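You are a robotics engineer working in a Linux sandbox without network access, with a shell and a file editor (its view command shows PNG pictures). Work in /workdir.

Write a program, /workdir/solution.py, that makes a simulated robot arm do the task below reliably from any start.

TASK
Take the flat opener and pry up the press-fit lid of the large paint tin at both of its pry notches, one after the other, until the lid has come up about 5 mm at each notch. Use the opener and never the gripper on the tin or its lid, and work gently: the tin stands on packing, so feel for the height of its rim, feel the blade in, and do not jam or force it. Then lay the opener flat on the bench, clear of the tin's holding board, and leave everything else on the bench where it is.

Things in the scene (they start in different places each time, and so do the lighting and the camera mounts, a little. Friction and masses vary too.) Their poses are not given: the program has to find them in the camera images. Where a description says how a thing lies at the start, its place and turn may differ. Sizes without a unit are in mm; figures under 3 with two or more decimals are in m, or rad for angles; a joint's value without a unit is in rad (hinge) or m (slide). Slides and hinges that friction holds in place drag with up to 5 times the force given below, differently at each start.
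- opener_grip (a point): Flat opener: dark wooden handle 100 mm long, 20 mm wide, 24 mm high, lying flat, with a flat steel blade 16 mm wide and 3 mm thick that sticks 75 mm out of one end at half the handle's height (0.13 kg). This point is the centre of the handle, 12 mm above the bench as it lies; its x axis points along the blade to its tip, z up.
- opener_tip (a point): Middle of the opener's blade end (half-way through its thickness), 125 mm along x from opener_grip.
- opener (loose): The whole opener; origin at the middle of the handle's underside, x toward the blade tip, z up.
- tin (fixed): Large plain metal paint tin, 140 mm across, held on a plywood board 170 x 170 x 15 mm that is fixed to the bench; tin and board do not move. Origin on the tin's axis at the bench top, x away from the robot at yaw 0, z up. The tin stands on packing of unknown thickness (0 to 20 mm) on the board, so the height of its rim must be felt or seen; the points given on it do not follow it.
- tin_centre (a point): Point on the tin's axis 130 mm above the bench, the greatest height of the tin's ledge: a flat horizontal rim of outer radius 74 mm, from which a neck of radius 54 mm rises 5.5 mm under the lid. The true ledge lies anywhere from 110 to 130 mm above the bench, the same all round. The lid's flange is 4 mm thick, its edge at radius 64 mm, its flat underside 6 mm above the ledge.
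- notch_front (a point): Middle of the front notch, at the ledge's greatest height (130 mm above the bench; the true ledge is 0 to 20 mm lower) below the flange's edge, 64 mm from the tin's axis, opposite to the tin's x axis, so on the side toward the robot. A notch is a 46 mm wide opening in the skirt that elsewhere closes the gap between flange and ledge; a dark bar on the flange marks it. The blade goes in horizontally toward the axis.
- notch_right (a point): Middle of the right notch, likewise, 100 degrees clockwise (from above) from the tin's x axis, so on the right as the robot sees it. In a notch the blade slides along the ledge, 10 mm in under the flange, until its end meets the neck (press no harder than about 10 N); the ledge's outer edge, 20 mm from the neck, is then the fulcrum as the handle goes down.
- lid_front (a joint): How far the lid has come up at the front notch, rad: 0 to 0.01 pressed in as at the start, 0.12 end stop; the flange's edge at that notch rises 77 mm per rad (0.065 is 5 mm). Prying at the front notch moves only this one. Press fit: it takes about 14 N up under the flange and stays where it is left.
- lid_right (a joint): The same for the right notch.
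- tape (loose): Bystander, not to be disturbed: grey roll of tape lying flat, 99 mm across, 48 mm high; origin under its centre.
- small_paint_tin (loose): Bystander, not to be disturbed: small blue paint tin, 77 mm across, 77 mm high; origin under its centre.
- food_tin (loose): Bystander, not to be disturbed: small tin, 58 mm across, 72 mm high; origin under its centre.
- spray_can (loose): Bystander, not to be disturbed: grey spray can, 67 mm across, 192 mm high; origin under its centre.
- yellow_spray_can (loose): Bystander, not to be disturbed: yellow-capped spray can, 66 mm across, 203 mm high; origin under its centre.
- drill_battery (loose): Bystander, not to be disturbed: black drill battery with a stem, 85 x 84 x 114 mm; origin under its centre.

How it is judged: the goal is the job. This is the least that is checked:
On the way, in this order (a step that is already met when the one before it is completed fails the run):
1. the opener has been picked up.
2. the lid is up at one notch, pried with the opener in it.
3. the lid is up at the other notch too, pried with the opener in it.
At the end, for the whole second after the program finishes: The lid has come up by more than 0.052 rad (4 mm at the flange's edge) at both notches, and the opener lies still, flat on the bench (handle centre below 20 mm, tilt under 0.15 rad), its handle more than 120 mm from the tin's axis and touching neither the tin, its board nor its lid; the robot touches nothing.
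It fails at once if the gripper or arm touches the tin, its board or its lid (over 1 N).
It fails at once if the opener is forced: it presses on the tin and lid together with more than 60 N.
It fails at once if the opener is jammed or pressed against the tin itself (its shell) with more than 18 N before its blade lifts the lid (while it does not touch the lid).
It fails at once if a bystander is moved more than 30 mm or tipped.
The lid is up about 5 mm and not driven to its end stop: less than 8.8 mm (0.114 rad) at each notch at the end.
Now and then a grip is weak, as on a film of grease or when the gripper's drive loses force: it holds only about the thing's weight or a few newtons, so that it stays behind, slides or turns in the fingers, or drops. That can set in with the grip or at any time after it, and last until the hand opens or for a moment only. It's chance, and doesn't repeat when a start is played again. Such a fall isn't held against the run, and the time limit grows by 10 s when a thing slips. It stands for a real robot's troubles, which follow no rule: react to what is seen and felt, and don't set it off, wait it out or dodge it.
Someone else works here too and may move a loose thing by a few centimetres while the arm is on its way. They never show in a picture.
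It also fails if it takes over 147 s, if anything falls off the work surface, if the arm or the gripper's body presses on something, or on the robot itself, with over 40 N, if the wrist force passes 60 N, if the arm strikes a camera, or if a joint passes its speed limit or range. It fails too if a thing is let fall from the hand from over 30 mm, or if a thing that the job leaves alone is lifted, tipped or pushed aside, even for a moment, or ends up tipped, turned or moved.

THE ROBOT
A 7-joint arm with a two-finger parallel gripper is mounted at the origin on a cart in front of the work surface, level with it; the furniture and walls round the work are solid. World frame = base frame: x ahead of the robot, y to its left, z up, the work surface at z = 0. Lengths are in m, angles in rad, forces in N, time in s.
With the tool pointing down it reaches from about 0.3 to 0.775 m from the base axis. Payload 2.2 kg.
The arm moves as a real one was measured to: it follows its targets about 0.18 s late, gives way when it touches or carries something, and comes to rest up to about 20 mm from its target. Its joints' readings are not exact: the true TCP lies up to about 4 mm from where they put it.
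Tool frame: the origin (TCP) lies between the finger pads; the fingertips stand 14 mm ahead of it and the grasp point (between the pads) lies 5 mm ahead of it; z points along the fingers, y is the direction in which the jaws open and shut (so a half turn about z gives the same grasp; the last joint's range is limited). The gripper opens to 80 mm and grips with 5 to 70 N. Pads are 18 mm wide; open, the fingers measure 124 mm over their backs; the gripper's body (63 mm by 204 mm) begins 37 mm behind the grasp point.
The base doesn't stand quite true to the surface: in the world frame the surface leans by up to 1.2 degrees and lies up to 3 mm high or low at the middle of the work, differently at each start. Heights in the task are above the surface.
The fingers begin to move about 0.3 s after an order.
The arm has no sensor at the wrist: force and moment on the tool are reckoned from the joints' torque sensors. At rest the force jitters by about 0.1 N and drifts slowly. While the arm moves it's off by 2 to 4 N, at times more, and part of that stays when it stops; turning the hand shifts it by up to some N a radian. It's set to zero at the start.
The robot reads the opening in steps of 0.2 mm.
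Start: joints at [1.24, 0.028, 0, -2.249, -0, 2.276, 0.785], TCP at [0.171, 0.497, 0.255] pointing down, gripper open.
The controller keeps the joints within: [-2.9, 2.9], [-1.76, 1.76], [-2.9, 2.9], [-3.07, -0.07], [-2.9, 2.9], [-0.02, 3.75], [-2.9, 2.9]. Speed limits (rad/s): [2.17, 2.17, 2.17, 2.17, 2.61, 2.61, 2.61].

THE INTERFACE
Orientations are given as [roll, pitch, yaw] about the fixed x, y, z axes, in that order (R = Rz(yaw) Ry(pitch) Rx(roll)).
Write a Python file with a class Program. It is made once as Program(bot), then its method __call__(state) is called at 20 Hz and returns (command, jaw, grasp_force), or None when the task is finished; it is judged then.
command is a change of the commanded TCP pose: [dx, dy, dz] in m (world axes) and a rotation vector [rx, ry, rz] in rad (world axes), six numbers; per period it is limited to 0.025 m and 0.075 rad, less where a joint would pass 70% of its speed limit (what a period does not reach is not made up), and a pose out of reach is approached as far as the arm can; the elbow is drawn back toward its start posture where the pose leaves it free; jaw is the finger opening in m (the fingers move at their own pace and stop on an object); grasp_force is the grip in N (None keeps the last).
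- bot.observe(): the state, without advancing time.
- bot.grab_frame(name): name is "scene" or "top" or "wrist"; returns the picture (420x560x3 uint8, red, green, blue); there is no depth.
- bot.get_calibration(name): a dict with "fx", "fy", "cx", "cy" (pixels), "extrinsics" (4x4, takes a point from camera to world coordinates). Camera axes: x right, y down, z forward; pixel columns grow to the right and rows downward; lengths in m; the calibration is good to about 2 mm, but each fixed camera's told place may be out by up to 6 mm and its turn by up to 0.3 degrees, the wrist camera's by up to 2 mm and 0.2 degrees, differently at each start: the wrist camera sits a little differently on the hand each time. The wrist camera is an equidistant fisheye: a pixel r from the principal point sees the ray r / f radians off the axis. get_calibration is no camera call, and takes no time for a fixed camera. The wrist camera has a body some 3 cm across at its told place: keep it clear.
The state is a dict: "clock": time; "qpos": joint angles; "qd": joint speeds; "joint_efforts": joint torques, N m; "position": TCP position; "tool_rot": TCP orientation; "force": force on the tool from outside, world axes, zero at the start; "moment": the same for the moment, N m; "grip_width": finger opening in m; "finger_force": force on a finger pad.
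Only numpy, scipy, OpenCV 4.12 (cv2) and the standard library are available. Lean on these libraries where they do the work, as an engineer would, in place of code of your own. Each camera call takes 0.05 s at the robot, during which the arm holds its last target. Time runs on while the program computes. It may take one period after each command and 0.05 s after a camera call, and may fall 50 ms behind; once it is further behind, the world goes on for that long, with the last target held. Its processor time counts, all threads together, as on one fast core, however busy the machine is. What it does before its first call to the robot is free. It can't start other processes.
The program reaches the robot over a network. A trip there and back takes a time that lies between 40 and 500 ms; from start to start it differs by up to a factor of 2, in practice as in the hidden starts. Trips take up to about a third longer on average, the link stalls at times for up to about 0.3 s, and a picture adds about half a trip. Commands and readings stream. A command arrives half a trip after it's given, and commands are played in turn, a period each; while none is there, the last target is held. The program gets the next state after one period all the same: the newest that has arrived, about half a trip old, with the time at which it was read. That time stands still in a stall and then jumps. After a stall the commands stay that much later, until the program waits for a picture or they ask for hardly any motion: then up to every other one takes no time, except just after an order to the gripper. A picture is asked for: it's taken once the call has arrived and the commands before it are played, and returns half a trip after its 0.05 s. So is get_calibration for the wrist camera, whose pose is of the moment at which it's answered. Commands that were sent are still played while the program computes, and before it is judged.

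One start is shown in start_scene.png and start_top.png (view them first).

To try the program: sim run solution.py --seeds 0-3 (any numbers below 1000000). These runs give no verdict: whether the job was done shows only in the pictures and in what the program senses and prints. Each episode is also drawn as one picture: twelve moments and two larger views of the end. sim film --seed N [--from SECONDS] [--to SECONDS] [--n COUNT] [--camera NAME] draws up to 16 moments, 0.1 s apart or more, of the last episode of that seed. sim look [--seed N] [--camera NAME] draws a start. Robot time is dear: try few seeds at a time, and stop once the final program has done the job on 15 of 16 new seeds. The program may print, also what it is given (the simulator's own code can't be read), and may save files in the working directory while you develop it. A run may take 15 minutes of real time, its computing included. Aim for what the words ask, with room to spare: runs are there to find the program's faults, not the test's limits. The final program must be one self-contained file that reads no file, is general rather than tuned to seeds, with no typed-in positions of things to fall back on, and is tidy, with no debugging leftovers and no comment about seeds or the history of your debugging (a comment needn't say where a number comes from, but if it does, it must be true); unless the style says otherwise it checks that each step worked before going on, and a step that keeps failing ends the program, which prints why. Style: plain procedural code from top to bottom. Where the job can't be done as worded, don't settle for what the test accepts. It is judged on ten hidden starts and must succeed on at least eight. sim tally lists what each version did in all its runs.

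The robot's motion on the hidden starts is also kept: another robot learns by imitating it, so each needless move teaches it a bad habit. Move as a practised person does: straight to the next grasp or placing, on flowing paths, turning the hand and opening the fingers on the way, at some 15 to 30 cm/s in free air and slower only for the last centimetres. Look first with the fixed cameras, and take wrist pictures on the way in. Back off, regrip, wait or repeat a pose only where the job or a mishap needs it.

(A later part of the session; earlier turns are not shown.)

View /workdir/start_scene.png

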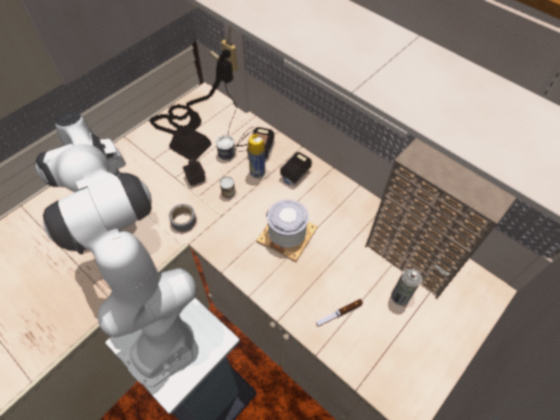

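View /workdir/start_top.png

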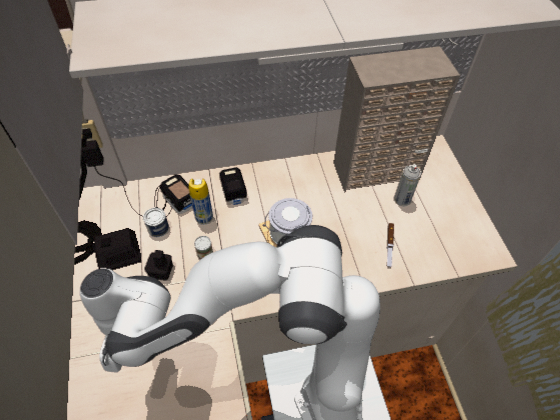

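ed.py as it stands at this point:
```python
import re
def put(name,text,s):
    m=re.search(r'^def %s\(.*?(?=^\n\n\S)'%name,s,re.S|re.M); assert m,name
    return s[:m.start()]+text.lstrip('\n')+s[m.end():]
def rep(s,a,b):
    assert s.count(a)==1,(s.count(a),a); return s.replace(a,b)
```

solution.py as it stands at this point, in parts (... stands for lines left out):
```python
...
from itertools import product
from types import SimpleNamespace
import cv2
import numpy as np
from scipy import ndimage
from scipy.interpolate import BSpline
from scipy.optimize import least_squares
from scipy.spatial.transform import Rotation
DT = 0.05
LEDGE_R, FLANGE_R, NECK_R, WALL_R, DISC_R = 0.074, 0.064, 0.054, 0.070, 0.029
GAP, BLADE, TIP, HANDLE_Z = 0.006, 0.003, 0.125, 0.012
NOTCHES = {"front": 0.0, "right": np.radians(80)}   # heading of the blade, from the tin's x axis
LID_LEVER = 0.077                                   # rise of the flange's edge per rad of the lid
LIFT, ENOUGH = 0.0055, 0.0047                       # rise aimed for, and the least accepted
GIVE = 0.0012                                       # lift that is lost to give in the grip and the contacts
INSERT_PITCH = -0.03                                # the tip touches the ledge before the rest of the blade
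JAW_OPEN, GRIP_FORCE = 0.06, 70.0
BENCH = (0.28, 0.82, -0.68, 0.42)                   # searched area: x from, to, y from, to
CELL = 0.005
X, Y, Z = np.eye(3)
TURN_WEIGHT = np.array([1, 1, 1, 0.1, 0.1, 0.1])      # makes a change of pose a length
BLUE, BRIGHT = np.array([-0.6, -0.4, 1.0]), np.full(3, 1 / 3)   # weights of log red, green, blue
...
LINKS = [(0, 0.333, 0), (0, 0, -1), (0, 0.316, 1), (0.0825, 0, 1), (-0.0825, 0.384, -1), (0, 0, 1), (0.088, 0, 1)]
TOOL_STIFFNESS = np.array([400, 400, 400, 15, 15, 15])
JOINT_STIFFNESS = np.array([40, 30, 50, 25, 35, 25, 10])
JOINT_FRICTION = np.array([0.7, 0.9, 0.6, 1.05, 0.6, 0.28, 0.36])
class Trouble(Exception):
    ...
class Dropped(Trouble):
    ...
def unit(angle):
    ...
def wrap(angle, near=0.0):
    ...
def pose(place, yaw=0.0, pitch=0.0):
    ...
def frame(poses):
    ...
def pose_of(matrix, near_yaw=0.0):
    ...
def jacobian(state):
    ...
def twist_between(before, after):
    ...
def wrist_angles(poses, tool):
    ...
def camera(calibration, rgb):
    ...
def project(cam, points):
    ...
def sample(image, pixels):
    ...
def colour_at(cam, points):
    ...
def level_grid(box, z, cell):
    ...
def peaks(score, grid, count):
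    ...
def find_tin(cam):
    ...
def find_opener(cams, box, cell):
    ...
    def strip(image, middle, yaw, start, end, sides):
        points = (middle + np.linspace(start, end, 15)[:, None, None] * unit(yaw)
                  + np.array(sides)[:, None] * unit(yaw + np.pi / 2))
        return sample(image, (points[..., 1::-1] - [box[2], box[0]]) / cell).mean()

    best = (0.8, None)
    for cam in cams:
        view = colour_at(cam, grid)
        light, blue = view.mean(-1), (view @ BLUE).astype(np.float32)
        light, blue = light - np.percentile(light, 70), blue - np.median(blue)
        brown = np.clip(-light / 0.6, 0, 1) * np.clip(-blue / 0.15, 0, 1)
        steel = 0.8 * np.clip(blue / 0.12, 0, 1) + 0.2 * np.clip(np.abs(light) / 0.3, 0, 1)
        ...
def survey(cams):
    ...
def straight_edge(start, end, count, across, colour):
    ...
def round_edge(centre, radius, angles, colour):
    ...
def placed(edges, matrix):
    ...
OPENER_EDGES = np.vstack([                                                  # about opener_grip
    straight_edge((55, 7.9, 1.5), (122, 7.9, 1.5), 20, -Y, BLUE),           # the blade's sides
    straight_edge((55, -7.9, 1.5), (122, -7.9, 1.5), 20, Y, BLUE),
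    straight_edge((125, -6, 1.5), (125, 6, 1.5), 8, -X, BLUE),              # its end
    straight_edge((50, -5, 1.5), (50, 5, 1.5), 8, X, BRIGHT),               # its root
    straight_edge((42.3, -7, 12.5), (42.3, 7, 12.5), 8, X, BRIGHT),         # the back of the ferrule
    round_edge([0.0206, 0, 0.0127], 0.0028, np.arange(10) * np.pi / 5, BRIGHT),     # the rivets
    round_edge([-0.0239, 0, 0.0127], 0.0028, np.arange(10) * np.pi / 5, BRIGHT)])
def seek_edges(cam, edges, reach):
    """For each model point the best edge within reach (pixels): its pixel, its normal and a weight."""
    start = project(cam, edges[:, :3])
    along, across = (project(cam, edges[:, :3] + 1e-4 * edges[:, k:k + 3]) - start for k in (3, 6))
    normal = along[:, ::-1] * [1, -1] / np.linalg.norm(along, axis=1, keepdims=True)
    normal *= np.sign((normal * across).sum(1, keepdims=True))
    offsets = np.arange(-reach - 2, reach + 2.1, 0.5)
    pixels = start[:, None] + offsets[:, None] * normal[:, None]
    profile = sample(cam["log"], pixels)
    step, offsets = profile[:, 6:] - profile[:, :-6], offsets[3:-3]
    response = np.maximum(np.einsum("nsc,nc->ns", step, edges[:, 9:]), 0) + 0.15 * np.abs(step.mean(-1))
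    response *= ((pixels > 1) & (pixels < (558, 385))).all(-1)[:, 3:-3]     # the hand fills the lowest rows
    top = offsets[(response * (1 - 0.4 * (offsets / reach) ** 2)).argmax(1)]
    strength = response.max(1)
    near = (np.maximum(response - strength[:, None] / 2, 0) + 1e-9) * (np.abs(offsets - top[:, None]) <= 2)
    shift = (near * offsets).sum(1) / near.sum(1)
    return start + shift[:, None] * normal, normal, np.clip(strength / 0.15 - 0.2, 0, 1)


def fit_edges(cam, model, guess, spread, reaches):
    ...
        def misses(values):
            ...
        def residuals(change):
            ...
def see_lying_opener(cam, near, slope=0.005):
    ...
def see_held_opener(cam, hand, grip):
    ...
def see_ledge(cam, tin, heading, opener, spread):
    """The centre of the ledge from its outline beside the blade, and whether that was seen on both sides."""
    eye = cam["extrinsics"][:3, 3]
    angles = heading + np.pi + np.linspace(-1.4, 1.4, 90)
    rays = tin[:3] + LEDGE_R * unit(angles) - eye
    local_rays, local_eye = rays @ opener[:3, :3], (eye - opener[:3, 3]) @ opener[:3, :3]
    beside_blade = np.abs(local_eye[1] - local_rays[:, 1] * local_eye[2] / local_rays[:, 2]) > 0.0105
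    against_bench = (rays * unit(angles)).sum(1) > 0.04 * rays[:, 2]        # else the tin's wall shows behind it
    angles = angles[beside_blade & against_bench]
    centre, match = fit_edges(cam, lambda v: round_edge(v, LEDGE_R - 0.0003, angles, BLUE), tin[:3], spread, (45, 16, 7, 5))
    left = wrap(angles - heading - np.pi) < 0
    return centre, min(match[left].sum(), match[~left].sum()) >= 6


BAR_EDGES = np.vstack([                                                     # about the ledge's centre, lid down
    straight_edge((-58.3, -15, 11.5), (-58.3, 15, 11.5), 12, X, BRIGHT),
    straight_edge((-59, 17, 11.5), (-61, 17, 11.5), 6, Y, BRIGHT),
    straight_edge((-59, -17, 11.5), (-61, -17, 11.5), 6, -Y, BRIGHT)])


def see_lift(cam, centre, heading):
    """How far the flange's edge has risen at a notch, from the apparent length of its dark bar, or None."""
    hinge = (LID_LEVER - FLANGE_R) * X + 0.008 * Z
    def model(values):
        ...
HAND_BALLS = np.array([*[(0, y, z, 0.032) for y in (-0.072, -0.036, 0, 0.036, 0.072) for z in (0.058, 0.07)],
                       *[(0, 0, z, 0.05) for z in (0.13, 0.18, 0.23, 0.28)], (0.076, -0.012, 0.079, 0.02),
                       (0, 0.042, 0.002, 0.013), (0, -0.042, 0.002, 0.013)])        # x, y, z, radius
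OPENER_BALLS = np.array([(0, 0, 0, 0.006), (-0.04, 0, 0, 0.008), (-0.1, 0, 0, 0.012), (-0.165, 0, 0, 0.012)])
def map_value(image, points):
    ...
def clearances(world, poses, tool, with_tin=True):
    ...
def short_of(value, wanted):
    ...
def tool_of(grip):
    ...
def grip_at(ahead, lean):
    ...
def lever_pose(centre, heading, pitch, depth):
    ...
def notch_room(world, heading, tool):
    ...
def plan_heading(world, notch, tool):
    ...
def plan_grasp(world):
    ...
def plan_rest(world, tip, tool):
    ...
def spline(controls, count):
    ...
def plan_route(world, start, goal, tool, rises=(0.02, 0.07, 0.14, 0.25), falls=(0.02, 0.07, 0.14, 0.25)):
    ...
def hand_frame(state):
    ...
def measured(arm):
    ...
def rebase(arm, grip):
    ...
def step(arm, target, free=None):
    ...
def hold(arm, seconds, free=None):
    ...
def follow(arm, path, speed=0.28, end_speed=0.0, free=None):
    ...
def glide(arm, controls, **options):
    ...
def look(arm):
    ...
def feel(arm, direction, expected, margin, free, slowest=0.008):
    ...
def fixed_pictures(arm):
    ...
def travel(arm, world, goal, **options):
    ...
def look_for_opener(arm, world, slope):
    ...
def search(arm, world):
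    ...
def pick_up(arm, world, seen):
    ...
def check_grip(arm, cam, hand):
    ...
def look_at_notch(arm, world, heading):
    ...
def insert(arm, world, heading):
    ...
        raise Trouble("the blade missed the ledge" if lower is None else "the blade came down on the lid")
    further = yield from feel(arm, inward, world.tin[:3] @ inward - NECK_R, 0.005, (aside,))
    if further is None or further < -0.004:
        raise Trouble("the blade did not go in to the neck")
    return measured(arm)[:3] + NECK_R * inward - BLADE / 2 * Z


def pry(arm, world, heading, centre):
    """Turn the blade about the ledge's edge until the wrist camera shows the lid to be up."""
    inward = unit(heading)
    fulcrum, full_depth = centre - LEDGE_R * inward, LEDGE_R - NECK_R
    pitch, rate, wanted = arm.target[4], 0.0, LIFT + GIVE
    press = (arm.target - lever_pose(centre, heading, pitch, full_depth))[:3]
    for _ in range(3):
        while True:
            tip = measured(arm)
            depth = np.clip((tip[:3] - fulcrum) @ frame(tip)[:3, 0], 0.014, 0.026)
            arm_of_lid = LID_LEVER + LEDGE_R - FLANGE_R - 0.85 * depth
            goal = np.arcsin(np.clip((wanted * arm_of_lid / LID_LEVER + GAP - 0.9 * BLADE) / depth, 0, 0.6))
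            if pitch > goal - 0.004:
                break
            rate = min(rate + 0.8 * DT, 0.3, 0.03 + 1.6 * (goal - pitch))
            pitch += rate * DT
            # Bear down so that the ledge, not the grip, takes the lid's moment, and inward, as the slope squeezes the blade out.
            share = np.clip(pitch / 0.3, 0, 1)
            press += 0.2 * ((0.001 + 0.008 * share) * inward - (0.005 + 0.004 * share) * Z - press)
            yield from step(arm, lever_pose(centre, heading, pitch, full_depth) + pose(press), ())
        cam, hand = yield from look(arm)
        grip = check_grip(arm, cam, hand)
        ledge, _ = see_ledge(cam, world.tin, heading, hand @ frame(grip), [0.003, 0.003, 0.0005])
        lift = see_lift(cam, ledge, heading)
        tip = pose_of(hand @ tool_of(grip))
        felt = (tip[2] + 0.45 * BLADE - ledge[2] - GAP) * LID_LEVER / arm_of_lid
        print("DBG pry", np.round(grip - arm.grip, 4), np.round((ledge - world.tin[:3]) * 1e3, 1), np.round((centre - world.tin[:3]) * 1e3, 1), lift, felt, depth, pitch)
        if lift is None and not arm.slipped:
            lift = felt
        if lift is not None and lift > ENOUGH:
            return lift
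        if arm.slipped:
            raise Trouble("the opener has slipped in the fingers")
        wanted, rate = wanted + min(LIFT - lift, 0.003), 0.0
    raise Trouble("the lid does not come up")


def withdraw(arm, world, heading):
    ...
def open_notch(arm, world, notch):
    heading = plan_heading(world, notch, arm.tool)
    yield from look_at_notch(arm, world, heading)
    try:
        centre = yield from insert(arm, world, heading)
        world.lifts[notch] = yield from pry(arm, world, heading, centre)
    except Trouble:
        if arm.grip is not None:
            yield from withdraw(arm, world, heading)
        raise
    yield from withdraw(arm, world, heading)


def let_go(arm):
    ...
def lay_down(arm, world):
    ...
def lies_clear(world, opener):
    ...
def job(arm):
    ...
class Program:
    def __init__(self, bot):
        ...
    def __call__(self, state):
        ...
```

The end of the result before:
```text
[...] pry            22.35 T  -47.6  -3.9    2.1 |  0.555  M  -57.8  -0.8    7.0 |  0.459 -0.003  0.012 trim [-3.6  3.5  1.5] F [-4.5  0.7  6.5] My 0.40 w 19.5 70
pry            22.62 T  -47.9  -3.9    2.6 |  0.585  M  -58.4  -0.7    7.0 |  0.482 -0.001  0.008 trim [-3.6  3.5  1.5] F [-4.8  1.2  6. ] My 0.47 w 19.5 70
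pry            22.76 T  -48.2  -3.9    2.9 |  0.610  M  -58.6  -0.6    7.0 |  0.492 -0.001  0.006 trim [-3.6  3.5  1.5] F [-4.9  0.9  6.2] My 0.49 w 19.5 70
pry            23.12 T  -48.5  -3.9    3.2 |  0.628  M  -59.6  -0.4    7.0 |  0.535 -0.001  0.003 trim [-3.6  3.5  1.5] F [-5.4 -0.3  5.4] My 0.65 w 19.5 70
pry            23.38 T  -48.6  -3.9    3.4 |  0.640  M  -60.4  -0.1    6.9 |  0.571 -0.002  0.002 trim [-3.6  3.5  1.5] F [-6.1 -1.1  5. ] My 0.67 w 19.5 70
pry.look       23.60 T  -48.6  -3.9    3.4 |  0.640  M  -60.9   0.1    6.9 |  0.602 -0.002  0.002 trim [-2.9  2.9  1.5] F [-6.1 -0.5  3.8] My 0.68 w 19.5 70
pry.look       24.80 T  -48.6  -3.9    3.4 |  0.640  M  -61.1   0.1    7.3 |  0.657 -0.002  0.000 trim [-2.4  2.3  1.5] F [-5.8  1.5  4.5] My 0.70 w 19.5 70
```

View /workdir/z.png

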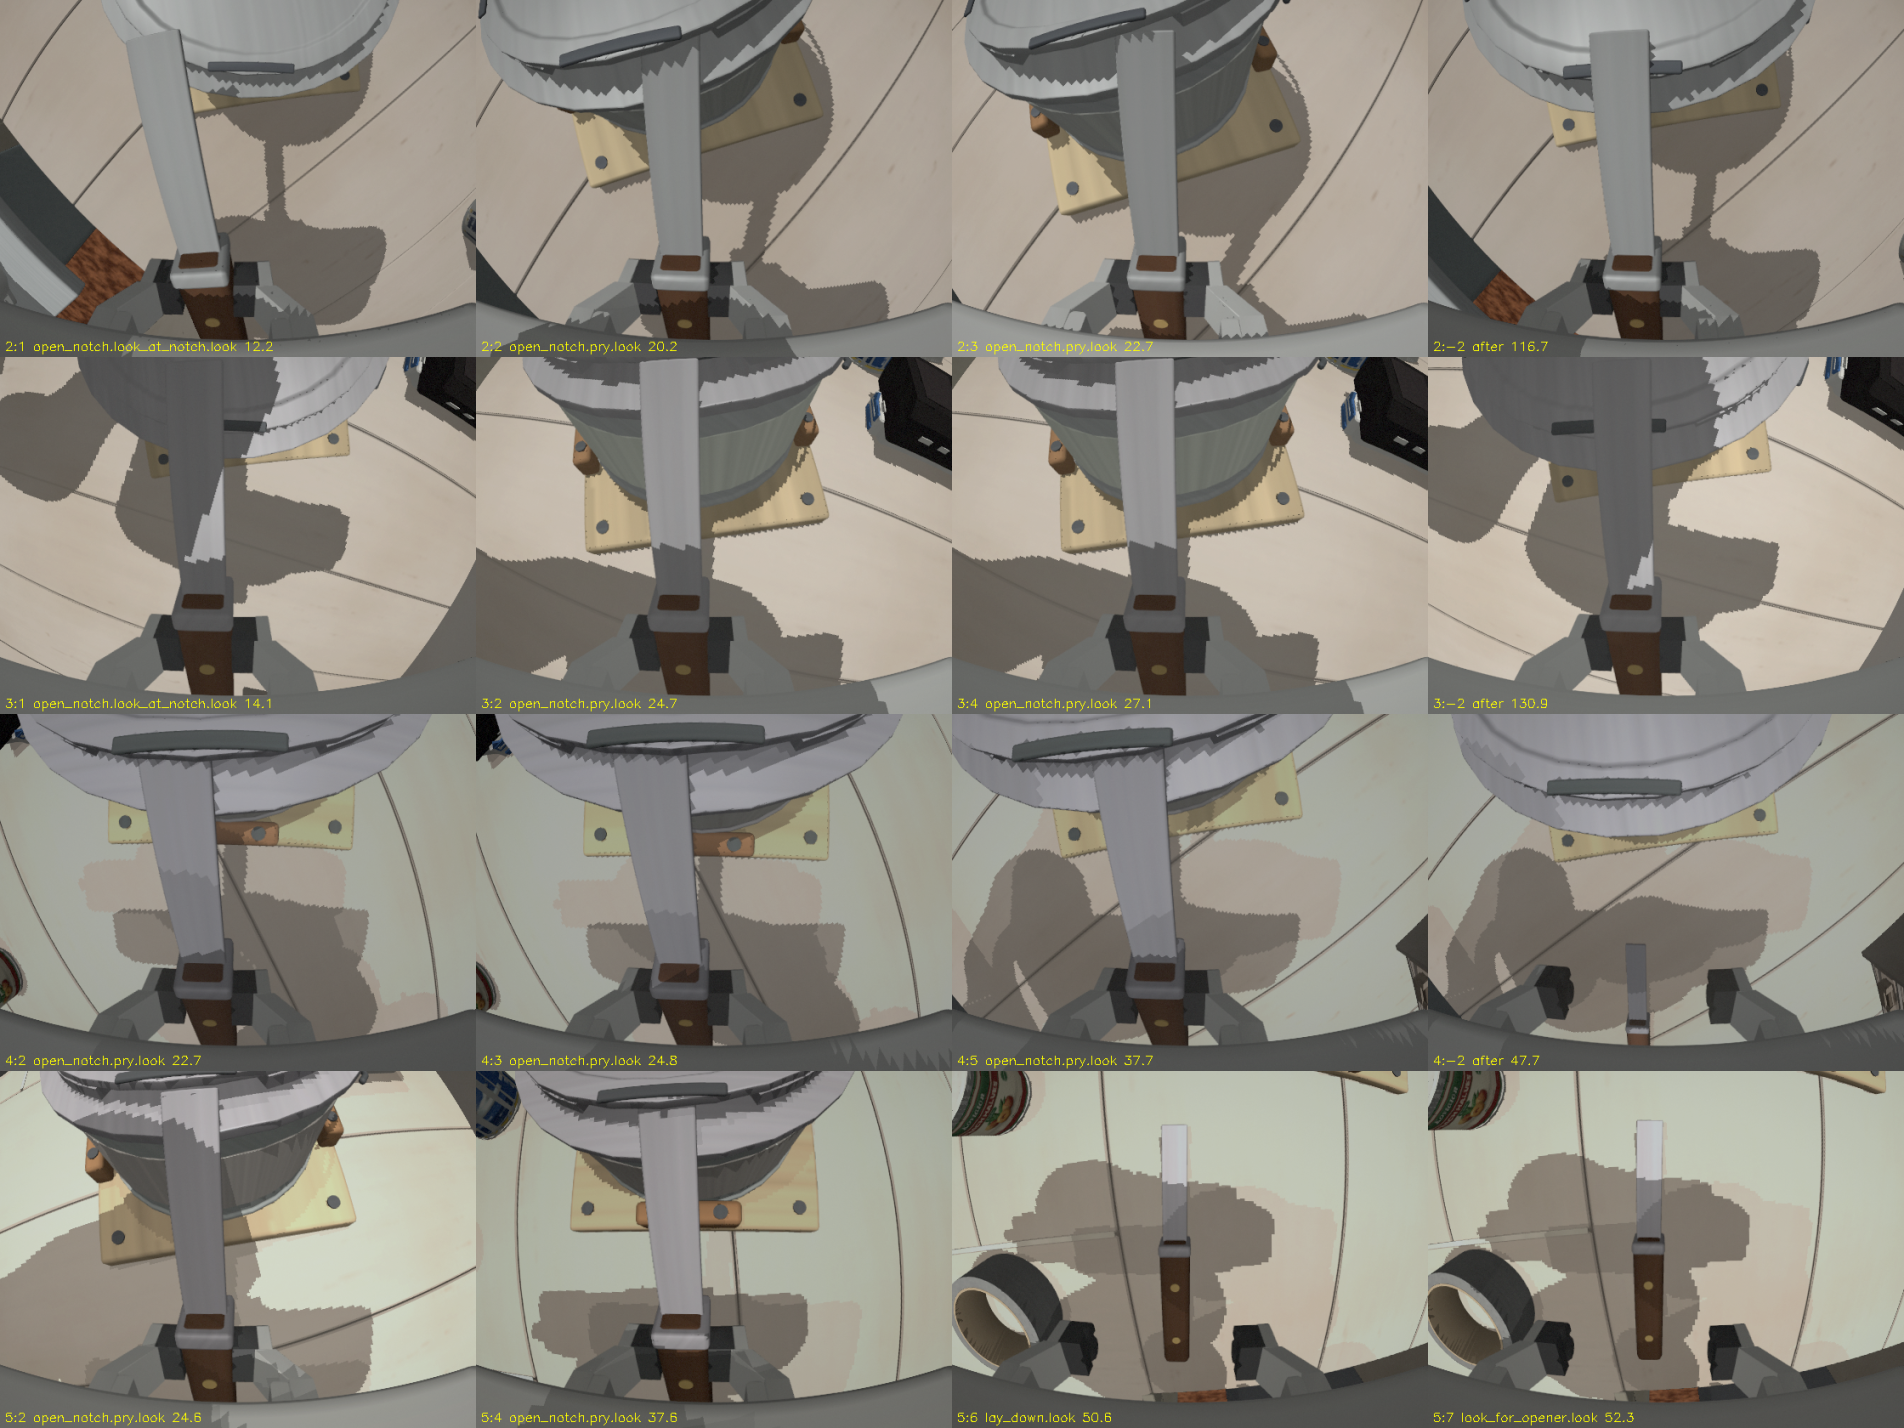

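```bash
cd /workdir; cat > t15.py <<'E'
import pickle,time,sys
from solution import *
np.set_printoptions(precision=4,suppress=True,linewidth=220)
L,P=pickle.load(open('d/s5.pkl','rb'))
p=P[6];cam=camera(p['cal'],p['im']);n=p['opener']
r=find_opener([cam],(n[0]-.17,n[0]+.17,n[1]-.17,n[1]+.17),.003);print(n,r)
for sh in (0.006,0,.014):
  v,m=fit_edges(cam,lambda v:placed(OPENER_EDGES,frame([*v,0])),(r+pose(sh*unit(r[3])))[:5],[.01,.01,.008,.1,.005],(18,8,4));print(v,m.astype(int))
L,P=pickle.load(open('d/s2.pkl','rb'))
print(see_lying_opener(camera(P[0]['cal'],P[0]['im']),P[0]['opener']),P[0]['opener'],P[1]['grip'],P[2]['grip'])
print([l['target'] for l in L if l['tag']=='pick_up'][-1])
E
python3 t15.py
```

```text
[ 0.3958  0.1918  0.0052 -0.0892  0.0075  0.0043] None
Traceback (most recent call last):
  File "/workdir/t15.py", line 8, in <module>
    v,m=fit_edges(cam,lambda v:placed(OPENER_EDGES,frame([*v,0])),(r+pose(sh*unit(r[3])))[:5],[.01,.01,.008,.1,.005],(18,8,4));print(v,m.astype(int))
                                                                                  ~^^^
TypeError: 'NoneType' object is not subscriptable
```

```bash
cd /workdir; python3 - <<'E'
from ed import *
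s=open('solution.py').read()
s=rep(s,'''        light, blue = light - np.percentile(light, 70), blue - np.median(blue)
        brown = np.clip(-light / 0.6, 0, 1) * np.clip(-blue / 0.15, 0, 1)
''','''        light -= np.percentile(light, 75)
        blue -= np.median(blue[np.abs(light) < 0.2])         # both are now 0 on the lit bench
        brown = np.clip(-light / 0.7, 0, 1) * np.clip((-blue - 0.05) / 0.2, 0, 1)
''')
s=rep(s,'''    straight_edge((-58.3, -15, 11.5), (-58.3, 15, 11.5), 12, X, BRIGHT),
    straight_edge((-59, 17, 11.5), (-61, 17, 11.5), 6, Y, BRIGHT),
    straight_edge((-59, -17, 11.5), (-61, -17, 11.5), 6, -Y, BRIGHT)])''','''    straight_edge((-59.2, 17, 11.5), (-61.6, 17, 11.5), 6, Y, BRIGHT),      # the ends
    straight_edge((-59.2, -17, 11.5), (-61.6, -17, 11.5), 6, -Y, BRIGHT),
    straight_edge((-58.3, -15, 11.5), (-58.3, 15, 11.5), 6, X, BRIGHT),     # the long sides
    straight_edge((-62.4, -9, 10.5), (-62.4, 9, 10.5), 6, -X, BRIGHT)])''')
s=put('see_lift','''
def see_lift(cam, centre, world, notch):
    """How far the flange's edge has risen at a notch, from the apparent length of its dark bar, or None."""
    hinge = (LID_LEVER - FLANGE_R) * X + 0.008 * Z
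    other = next(name for name in NOTCHES if name != notch)
    between = NOTCHES[other] - NOTCHES[notch]
    tilted = np.linalg.multi_dot(frame([pose(0 * Z, between), pose(hinge, 0, -world.lifts.get(other, 0) / LID_LEVER),
                                        pose(-hinge), pose(0 * Z, -between)]))

    def model(values):
        angle, yaw, shift = values
        lid = frame([pose(centre + shift * unit(yaw), yaw), pose(hinge, 0, -angle), pose(-hinge)])
        return placed(BAR_EDGES, lid[0] @ lid[1] @ lid[2] @ tilted)

    yaws = world.tin[3] + NOTCHES[notch] + np.linspace(-0.12, 0.12, 13)
    guesses = list(product(np.arange(0, 0.125, 0.02), yaws, (-0.0015, 0, 0.0015)))
    edges = np.array([model(guess) for guess in guesses])
    outside, inside = (colour_at(cam, edges[..., :3] + d * edges[..., 6:9]).mean(-1) for d in (0.001, -0.001))
    scores = np.clip(outside - inside, 0, 0.2).sum(1)
    values, match = fit_edges(cam, model, guesses[scores.argmax()], [0.05, 0.05, 0.002], (9, 5, 3))
    counts = match.reshape(4, 6).sum(1)
    print(counts,np.round(values*[77,1,1000],2),end=' ')
    return values[0] * LID_LEVER if counts[:2].min() >= 3 and counts[2:].max() >= 3 else None
''',s)
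s=rep(s,'''    response = np.maximum(np.einsum("nsc,nc->ns", step, edges[:, 9:]), 0) + 0.15 * np.abs(step.mean(-1))''','''    response = np.maximum(np.einsum("nsc,nc->ns", step, edges[:, 9:]), 0)
    response += 0.15 * np.abs(step.mean(-1)) * (edges[:, 9:10] < 0)         # steel on steel differs in brightness only''')
s=rep(s,"lift = see_lift(cam, ledge, heading)","lift = see_lift(cam, ledge, world, notch)")
s=rep(s,"def pry(arm, world, heading, centre)","def pry(arm, world, notch, heading, centre)")
s=rep(s,"pry(arm, world, heading, centre)","pry(arm, world, notch, heading, centre)")
open('solution.py','w').write(s)
E
python3 t15.py
cat > t16.py <<'E'
import pickle,time,sys
from solution import *
np.set_printoptions(precision=1,suppress=True,linewidth=220)
for s in sys.argv[1:]:
  L,P=pickle.load(open('d/s%s.pkl'%s,'rb'));lifts={};na=0
  for i,p in enumerate(P):
    if not('pry' in p['tag'] or p['tag'] in('after','before')) or (s in('2','3') and 5<i<len(P)-2): continue
    cam=camera(p['cal'],p['im']);h=pose_of(p['hand'])[3]
    n=min(NOTCHES,key=lambda n:abs(p['tin'][3]+NOTCHES[n]-h));h=p['tin'][3]+NOTCHES[n]
    op=p['hand']@frame(p['grip'] if p['grip'] is not None else pose([0,1,-.02]))
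    w=SimpleNamespace(tin=p['tin'],lifts=lifts);print(s,i,p['tag'][-8:],n,end=' ')
    for sp in ([.003,.003,.0005],[.01]*3):
      c,ok=see_ledge(cam,p['tin'],h,op,sp);print((c-p['tin'][:3])*1e3,ok,end=' ');l=see_lift(cam,c,w,n)
    print()
    if l: lifts[n]=l
E
python3 t16.py 1 2 3 4 5; python3 t11.py | cut -c1-60 | head -40
```

```text
[ 0.3958  0.1918  0.0052 -0.0892  0.0075  0.0043] [ 0.3881  0.1922  0.012  -0.1133  0.      0.    ]
[ 0.3939  0.1914  0.0132 -0.1095 -0.005 ] [1 1 1 1 1 1 1 1 1 1 1 1 1 1 1 1 1 1 1 1 1 1 1 1 1 1 1 1 1 1 1 1 1 1 1 1 1 1 1 1 1 1 1 1 1 1 1 1 1 1 1 1 1 1 1 1 1 1 1 1 1 1 1 1 1 1 1 1 1 1 1 1 1 1 1 1 1 1 1 1 1 1 1 1]
[ 0.3939  0.1914  0.0132 -0.1095 -0.0051] [1 1 1 1 1 1 1 1 1 1 1 1 1 1 1 1 1 1 1 1 1 1 1 1 1 1 1 1 1 1 1 1 1 1 1 1 1 1 1 1 1 1 1 1 1 1 1 1 1 1 1 1 1 1 1 1 1 1 1 1 1 1 1 1 1 1 1 1 1 1 1 1 1 1 1 1 1 1 1 1 1 1 1 1]
[ 0.3939  0.1914  0.0132 -0.1095 -0.0051] [1 1 1 1 1 1 1 1 1 1 1 1 1 1 1 1 1 1 1 1 1 1 1 1 1 1 1 1 1 1 1 1 1 1 1 1 1 1 1 1 1 1 1 1 1 1 1 1 1 1 1 1 1 1 1 1 1 1 1 1 1 1 1 1 1 1 1 1 1 1 1 1 1 1 1 1 1 1 1 1 1 1 1 1]
[ 0.502  -0.4348  0.0046  2.758  -0.0005  0.    ] [ 0.4939 -0.4205  0.012   2.7801  0.      0.    ] [-0.0315  0.     -0.0107 -0.      0.0944  0.    ] [-0.0327 -0.0046 -0.0113  0.1235  0.1171  0.    ]
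[ 0.4728 -0.4229  0.0136  2.6082 -0.1005  0.    ]
1 2 pry.look front [-0.8  2.6  0.1] True [5 6 4 4] [ 5.8 -0.3 -0.1] [-0.8  2.6  0.1] True [5 6 4 4] [ 5.8 -0.3 -0.1] 
1 5 pry.look right [-0.6  2.3  0.2] True [6 5 6 6] [1.1 1.1 0.1] [-0.6  2.3  0.4] True [6 5 6 6] [1.  1.1 0. ] 
1 7 after right [-0.9  1.9  0. ] True [6 6 6 6] [1.4 1.1 0.1] [-0.9  1.9  0. ] True [6 6 6 6] [1.4 1.1 0.1] 
1 8 after front [-3.7  2.5  1.7] True [2 5 5 1] [10.3 -0.3 -1.4] [-3.7  2.5  1.9] True [1 5 5 1] [10.1 -0.3 -1.4] 
2 2 pry.look right [0.3 2.5 0.7] False [6 6 1 6] [1.9 0.8 0.2] [0.4 2.4 1. ] False [6 6 0 6] [1.5 0.8 0.2] 
2 3 pry.look right [-0.2  3.9  0.3] False [6 5 3 6] [ 2.6  0.8 -0.6] [ 1.2 -6.5  6.5] False [2 1 3 4] [ 0.7  0.8 -2. ] 
2 4 pry.look right [-0.3  3.5  0.3] False [6 6 3 6] [ 2.4  0.8 -0. ] [ 1.1 -4.8  5.5] False [2 1 4 4] [ 0.6  0.8 -2.1] 
2 29 after right [-0.2  1.7 -0.2] True [5 5 4 2] [ 3.4  0.8 -0.2] [-0.2  1.7 -0.3] True [5 5 4 2] [ 3.4  0.8 -0.2] 
2 30 after front [-5.6  4.4  1.7] True [6 6 3 2] [-0.9 -0.6 -0.1] [-5.5  4.4  1.9] True [6 6 3 2] [-1.2 -0.6 -0.2] 
3 2 pry.look right [-0.6 -0.3  0. ] False [0 0 0 4] [ 0.6  1.8 -1.6] [11.3 -7.4  8.3] False [0 0 0 4] [ 1.1  1.8 -1.6] 
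3 3 pry.look right [-0.6 -0.1  0. ] False [0 0 0 4] [ 0.5  1.8 -1.5] [ 9.8 -6.4  7.1] False [0 0 0 2] [-1.4  2.   1.1] 
3 4 pry.look right [-0.5 -0.1  0. ] False [0 0 0 4] [ 0.6  1.8 -1.5] [11.4 -7.2  8.2] False [0 0 0 1] [-0.1  1.9 -0. ] 
3 29 after right [-0.7  0.8 -0.2] True [6 6 3 2] [3.1 1.8 0.2] [-0.7  0.7 -0.2] True [6 6 3 2] [3.1 1.8 0.2] 
3 30 after front [-2.5 -1.5  1.1] True [6 6 3 1] [-2.   0.4 -0.6] [-2.4 -1.5  1.2] True [6 6 3 1] [-2.1  0.4 -0.6] 
4 2 pry.look front [-0.7  1.6 -0.8] True [5 6 0 6] [ 4.4 -0.5  0.1] [-0.7  1.7 -1. ] True [5 6 0 6] [ 4.6 -0.5  0.1] 
4 3 pry.look front [-0.9  2.4 -0.9] True [6 6 3 6] [ 5.5 -0.5  0.1] [-1.   2.4 -1.2] True [6 6 3 6] [ 5.8 -0.5  0.1] 
4 5 pry.look right [-0.3  2.6  0.5] True [6 6 4 6] [1.5 0.9 0.3] [-0.3  2.6  0.7] True [6 6 4 6] [1.3 0.9 0.3] 
4 7 after right [-0.7  2.2  0.3] True [5 6 6 6] [1.9 0.9 0.1] [-0.7  2.2  0.3] True [5 6 6 6] [1.9 0.9 0.1] 
4 8 after front [-4.9  1.2  2. ] True [6 6 6 6] [ 5.2 -0.5 -0.3] [-4.8  1.2  2.3] True [6 6 6 6] [ 4.9 -0.5 -0.3] 
5 2 pry.look right [0.1 0.3 0.4] False [2 6 3 3] [-1.5  1.4  0.9] [ 0.8 -0.6  3.7] False [3 2 1 5] [-2.3  1.3 -0.4] 
5 4 pry.look front [-1.5  4.9  0.6] False [6 5 3 5] [ 4.1 -0.1  0. ] [-3.2  0.7 11.7] False [0 0 0 4] [ 3.9 -0.2 -0.8] 
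5 5 pry.look front [-1.2  5.7  0.8] False [6 4 3 5] [ 4.9 -0.1 -0.1] [ 1.3 11.7 11.2] False [2 0 0 2] [ 2.3 -0.2 -1.7] 
5 20 after right [ 3.6  5.6 -2.3] True [5 5 4 6] [ 1.9  1.3 -0.4] [ 3.5  5.6 -2.7] True [6 5 4 6] [ 2.5  1.3 -0.4] 
5 21 after front [-0.2  2.5  0.2] True [6 6 4 6] [ 5.2 -0.1 -0.3] [-0.2  2.5  0.3] True [6 6 4 6] [ 5.1 -0.1 -0.3] 
0 [ 0.537 -0.06   0.112 -0.59 ] [ 0.495 -0.421  2.766] skew 
1 [ 0.62   0.041  0.12  -0.31 ] [ 0.59  -0.258 -1.563] skew 
2 [ 0.658 -0.089  0.116 -0.09 ] [ 0.469 -0.229 -0.917] skew 
3 [0.584 0.068 0.12  0.45 ] [ 0.535 -0.332  1.791] skew 0.00
4 [ 0.549 -0.035  0.124  0.11 ] [ 0.46  -0.259  1.908] skew 
5 [ 0.638  0.074  0.112 -0.09 ] [ 0.434 -0.487  2.097] skew 
6 [ 0.632  0.176  0.12  -0.11 ] [ 0.482 -0.237  1.165] skew 
7 [ 0.633  0.01   0.124 -0.47 ] [ 0.575 -0.234  4.147] skew 
8 [0.594 0.096 0.112 0.33 ] [ 0.615 -0.183  3.894] skew 0.20
9 [0.561 0.084 0.112 0.37 ] [ 0.597 -0.272 -1.74 ] skew 0.00
10 [ 0.598  0.097  0.116 -0.35 ] [ 0.435 -0.404 -0.247] skew
11 [ 0.641 -0.004  0.12  -0.641] [ 0.47  -0.339  2.176] skew
12 [0.621 0.105 0.124 0.23 ] [ 0.456 -0.315  2.276] skew -0.
13 [ 0.645  0.081  0.124 -0.11 ] [ 0.441 -0.224 -0.511] skew
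14 [ 0.574 -0.068  0.116  0.23 ] [ 0.464 -0.424  1.945] skew
15 [ 0.636  0.072  0.112 -0.19 ] [ 0.535 -0.23   3.623] skew
16 [ 0.666 -0.082  0.112  0.11 ] [ 0.397 -0.322  0.966] skew
17 [ 0.605  0.014  0.12  -0.03 ] [ 0.422 -0.306  0.34 ] skew
18 [ 0.553 -0.002  0.116 -0.641] [ 0.503 -0.293  1.301] skew
19 [ 0.612 -0.009  0.112 -0.69 ] [ 0.365 -0.224  0.   ] skew
20 [0.599 0.065 0.12  0.23 ] [ 0.47  -0.225  4.156] skew 0.0
21 [ 0.646  0.059  0.128 -0.17 ] [ 0.512 -0.169 -1.76 ] skew
22 [ 0.636 -0.     0.112 -0.17 ] [ 0.6   -0.213  3.375] skew
23 [ 0.518 -0.028  0.12   0.21 ] [ 0.438 -0.331  1.433] skew
24 [0.533 0.125 0.12  0.45 ] [ 0.399 -0.241 -0.329] skew 0.0
25 [ 0.576  0.057  0.112 -0.09 ] [ 0.483 -0.303  0.784] skew
26 [0.556 0.019 0.116 0.37 ] [ 0.517 -0.418  3.038] skew -0.
27 [0.528 0.057 0.112 0.35 ] [ 0.514 -0.229  4.864] skew 0.0
28 [ 0.641  0.017  0.12  -0.31 ] [ 0.493 -0.411  2.825] skew
29 [ 0.498  0.039  0.112 -0.09 ] [ 0.573 -0.435  2.587] skew
30 [0.532 0.136 0.116 0.05 ] [ 0.551 -0.219 -1.529] skew 0.0
31 [0.521 0.083 0.112 0.33 ] [ 0.501 -0.263  1.403] skew 0.0
```

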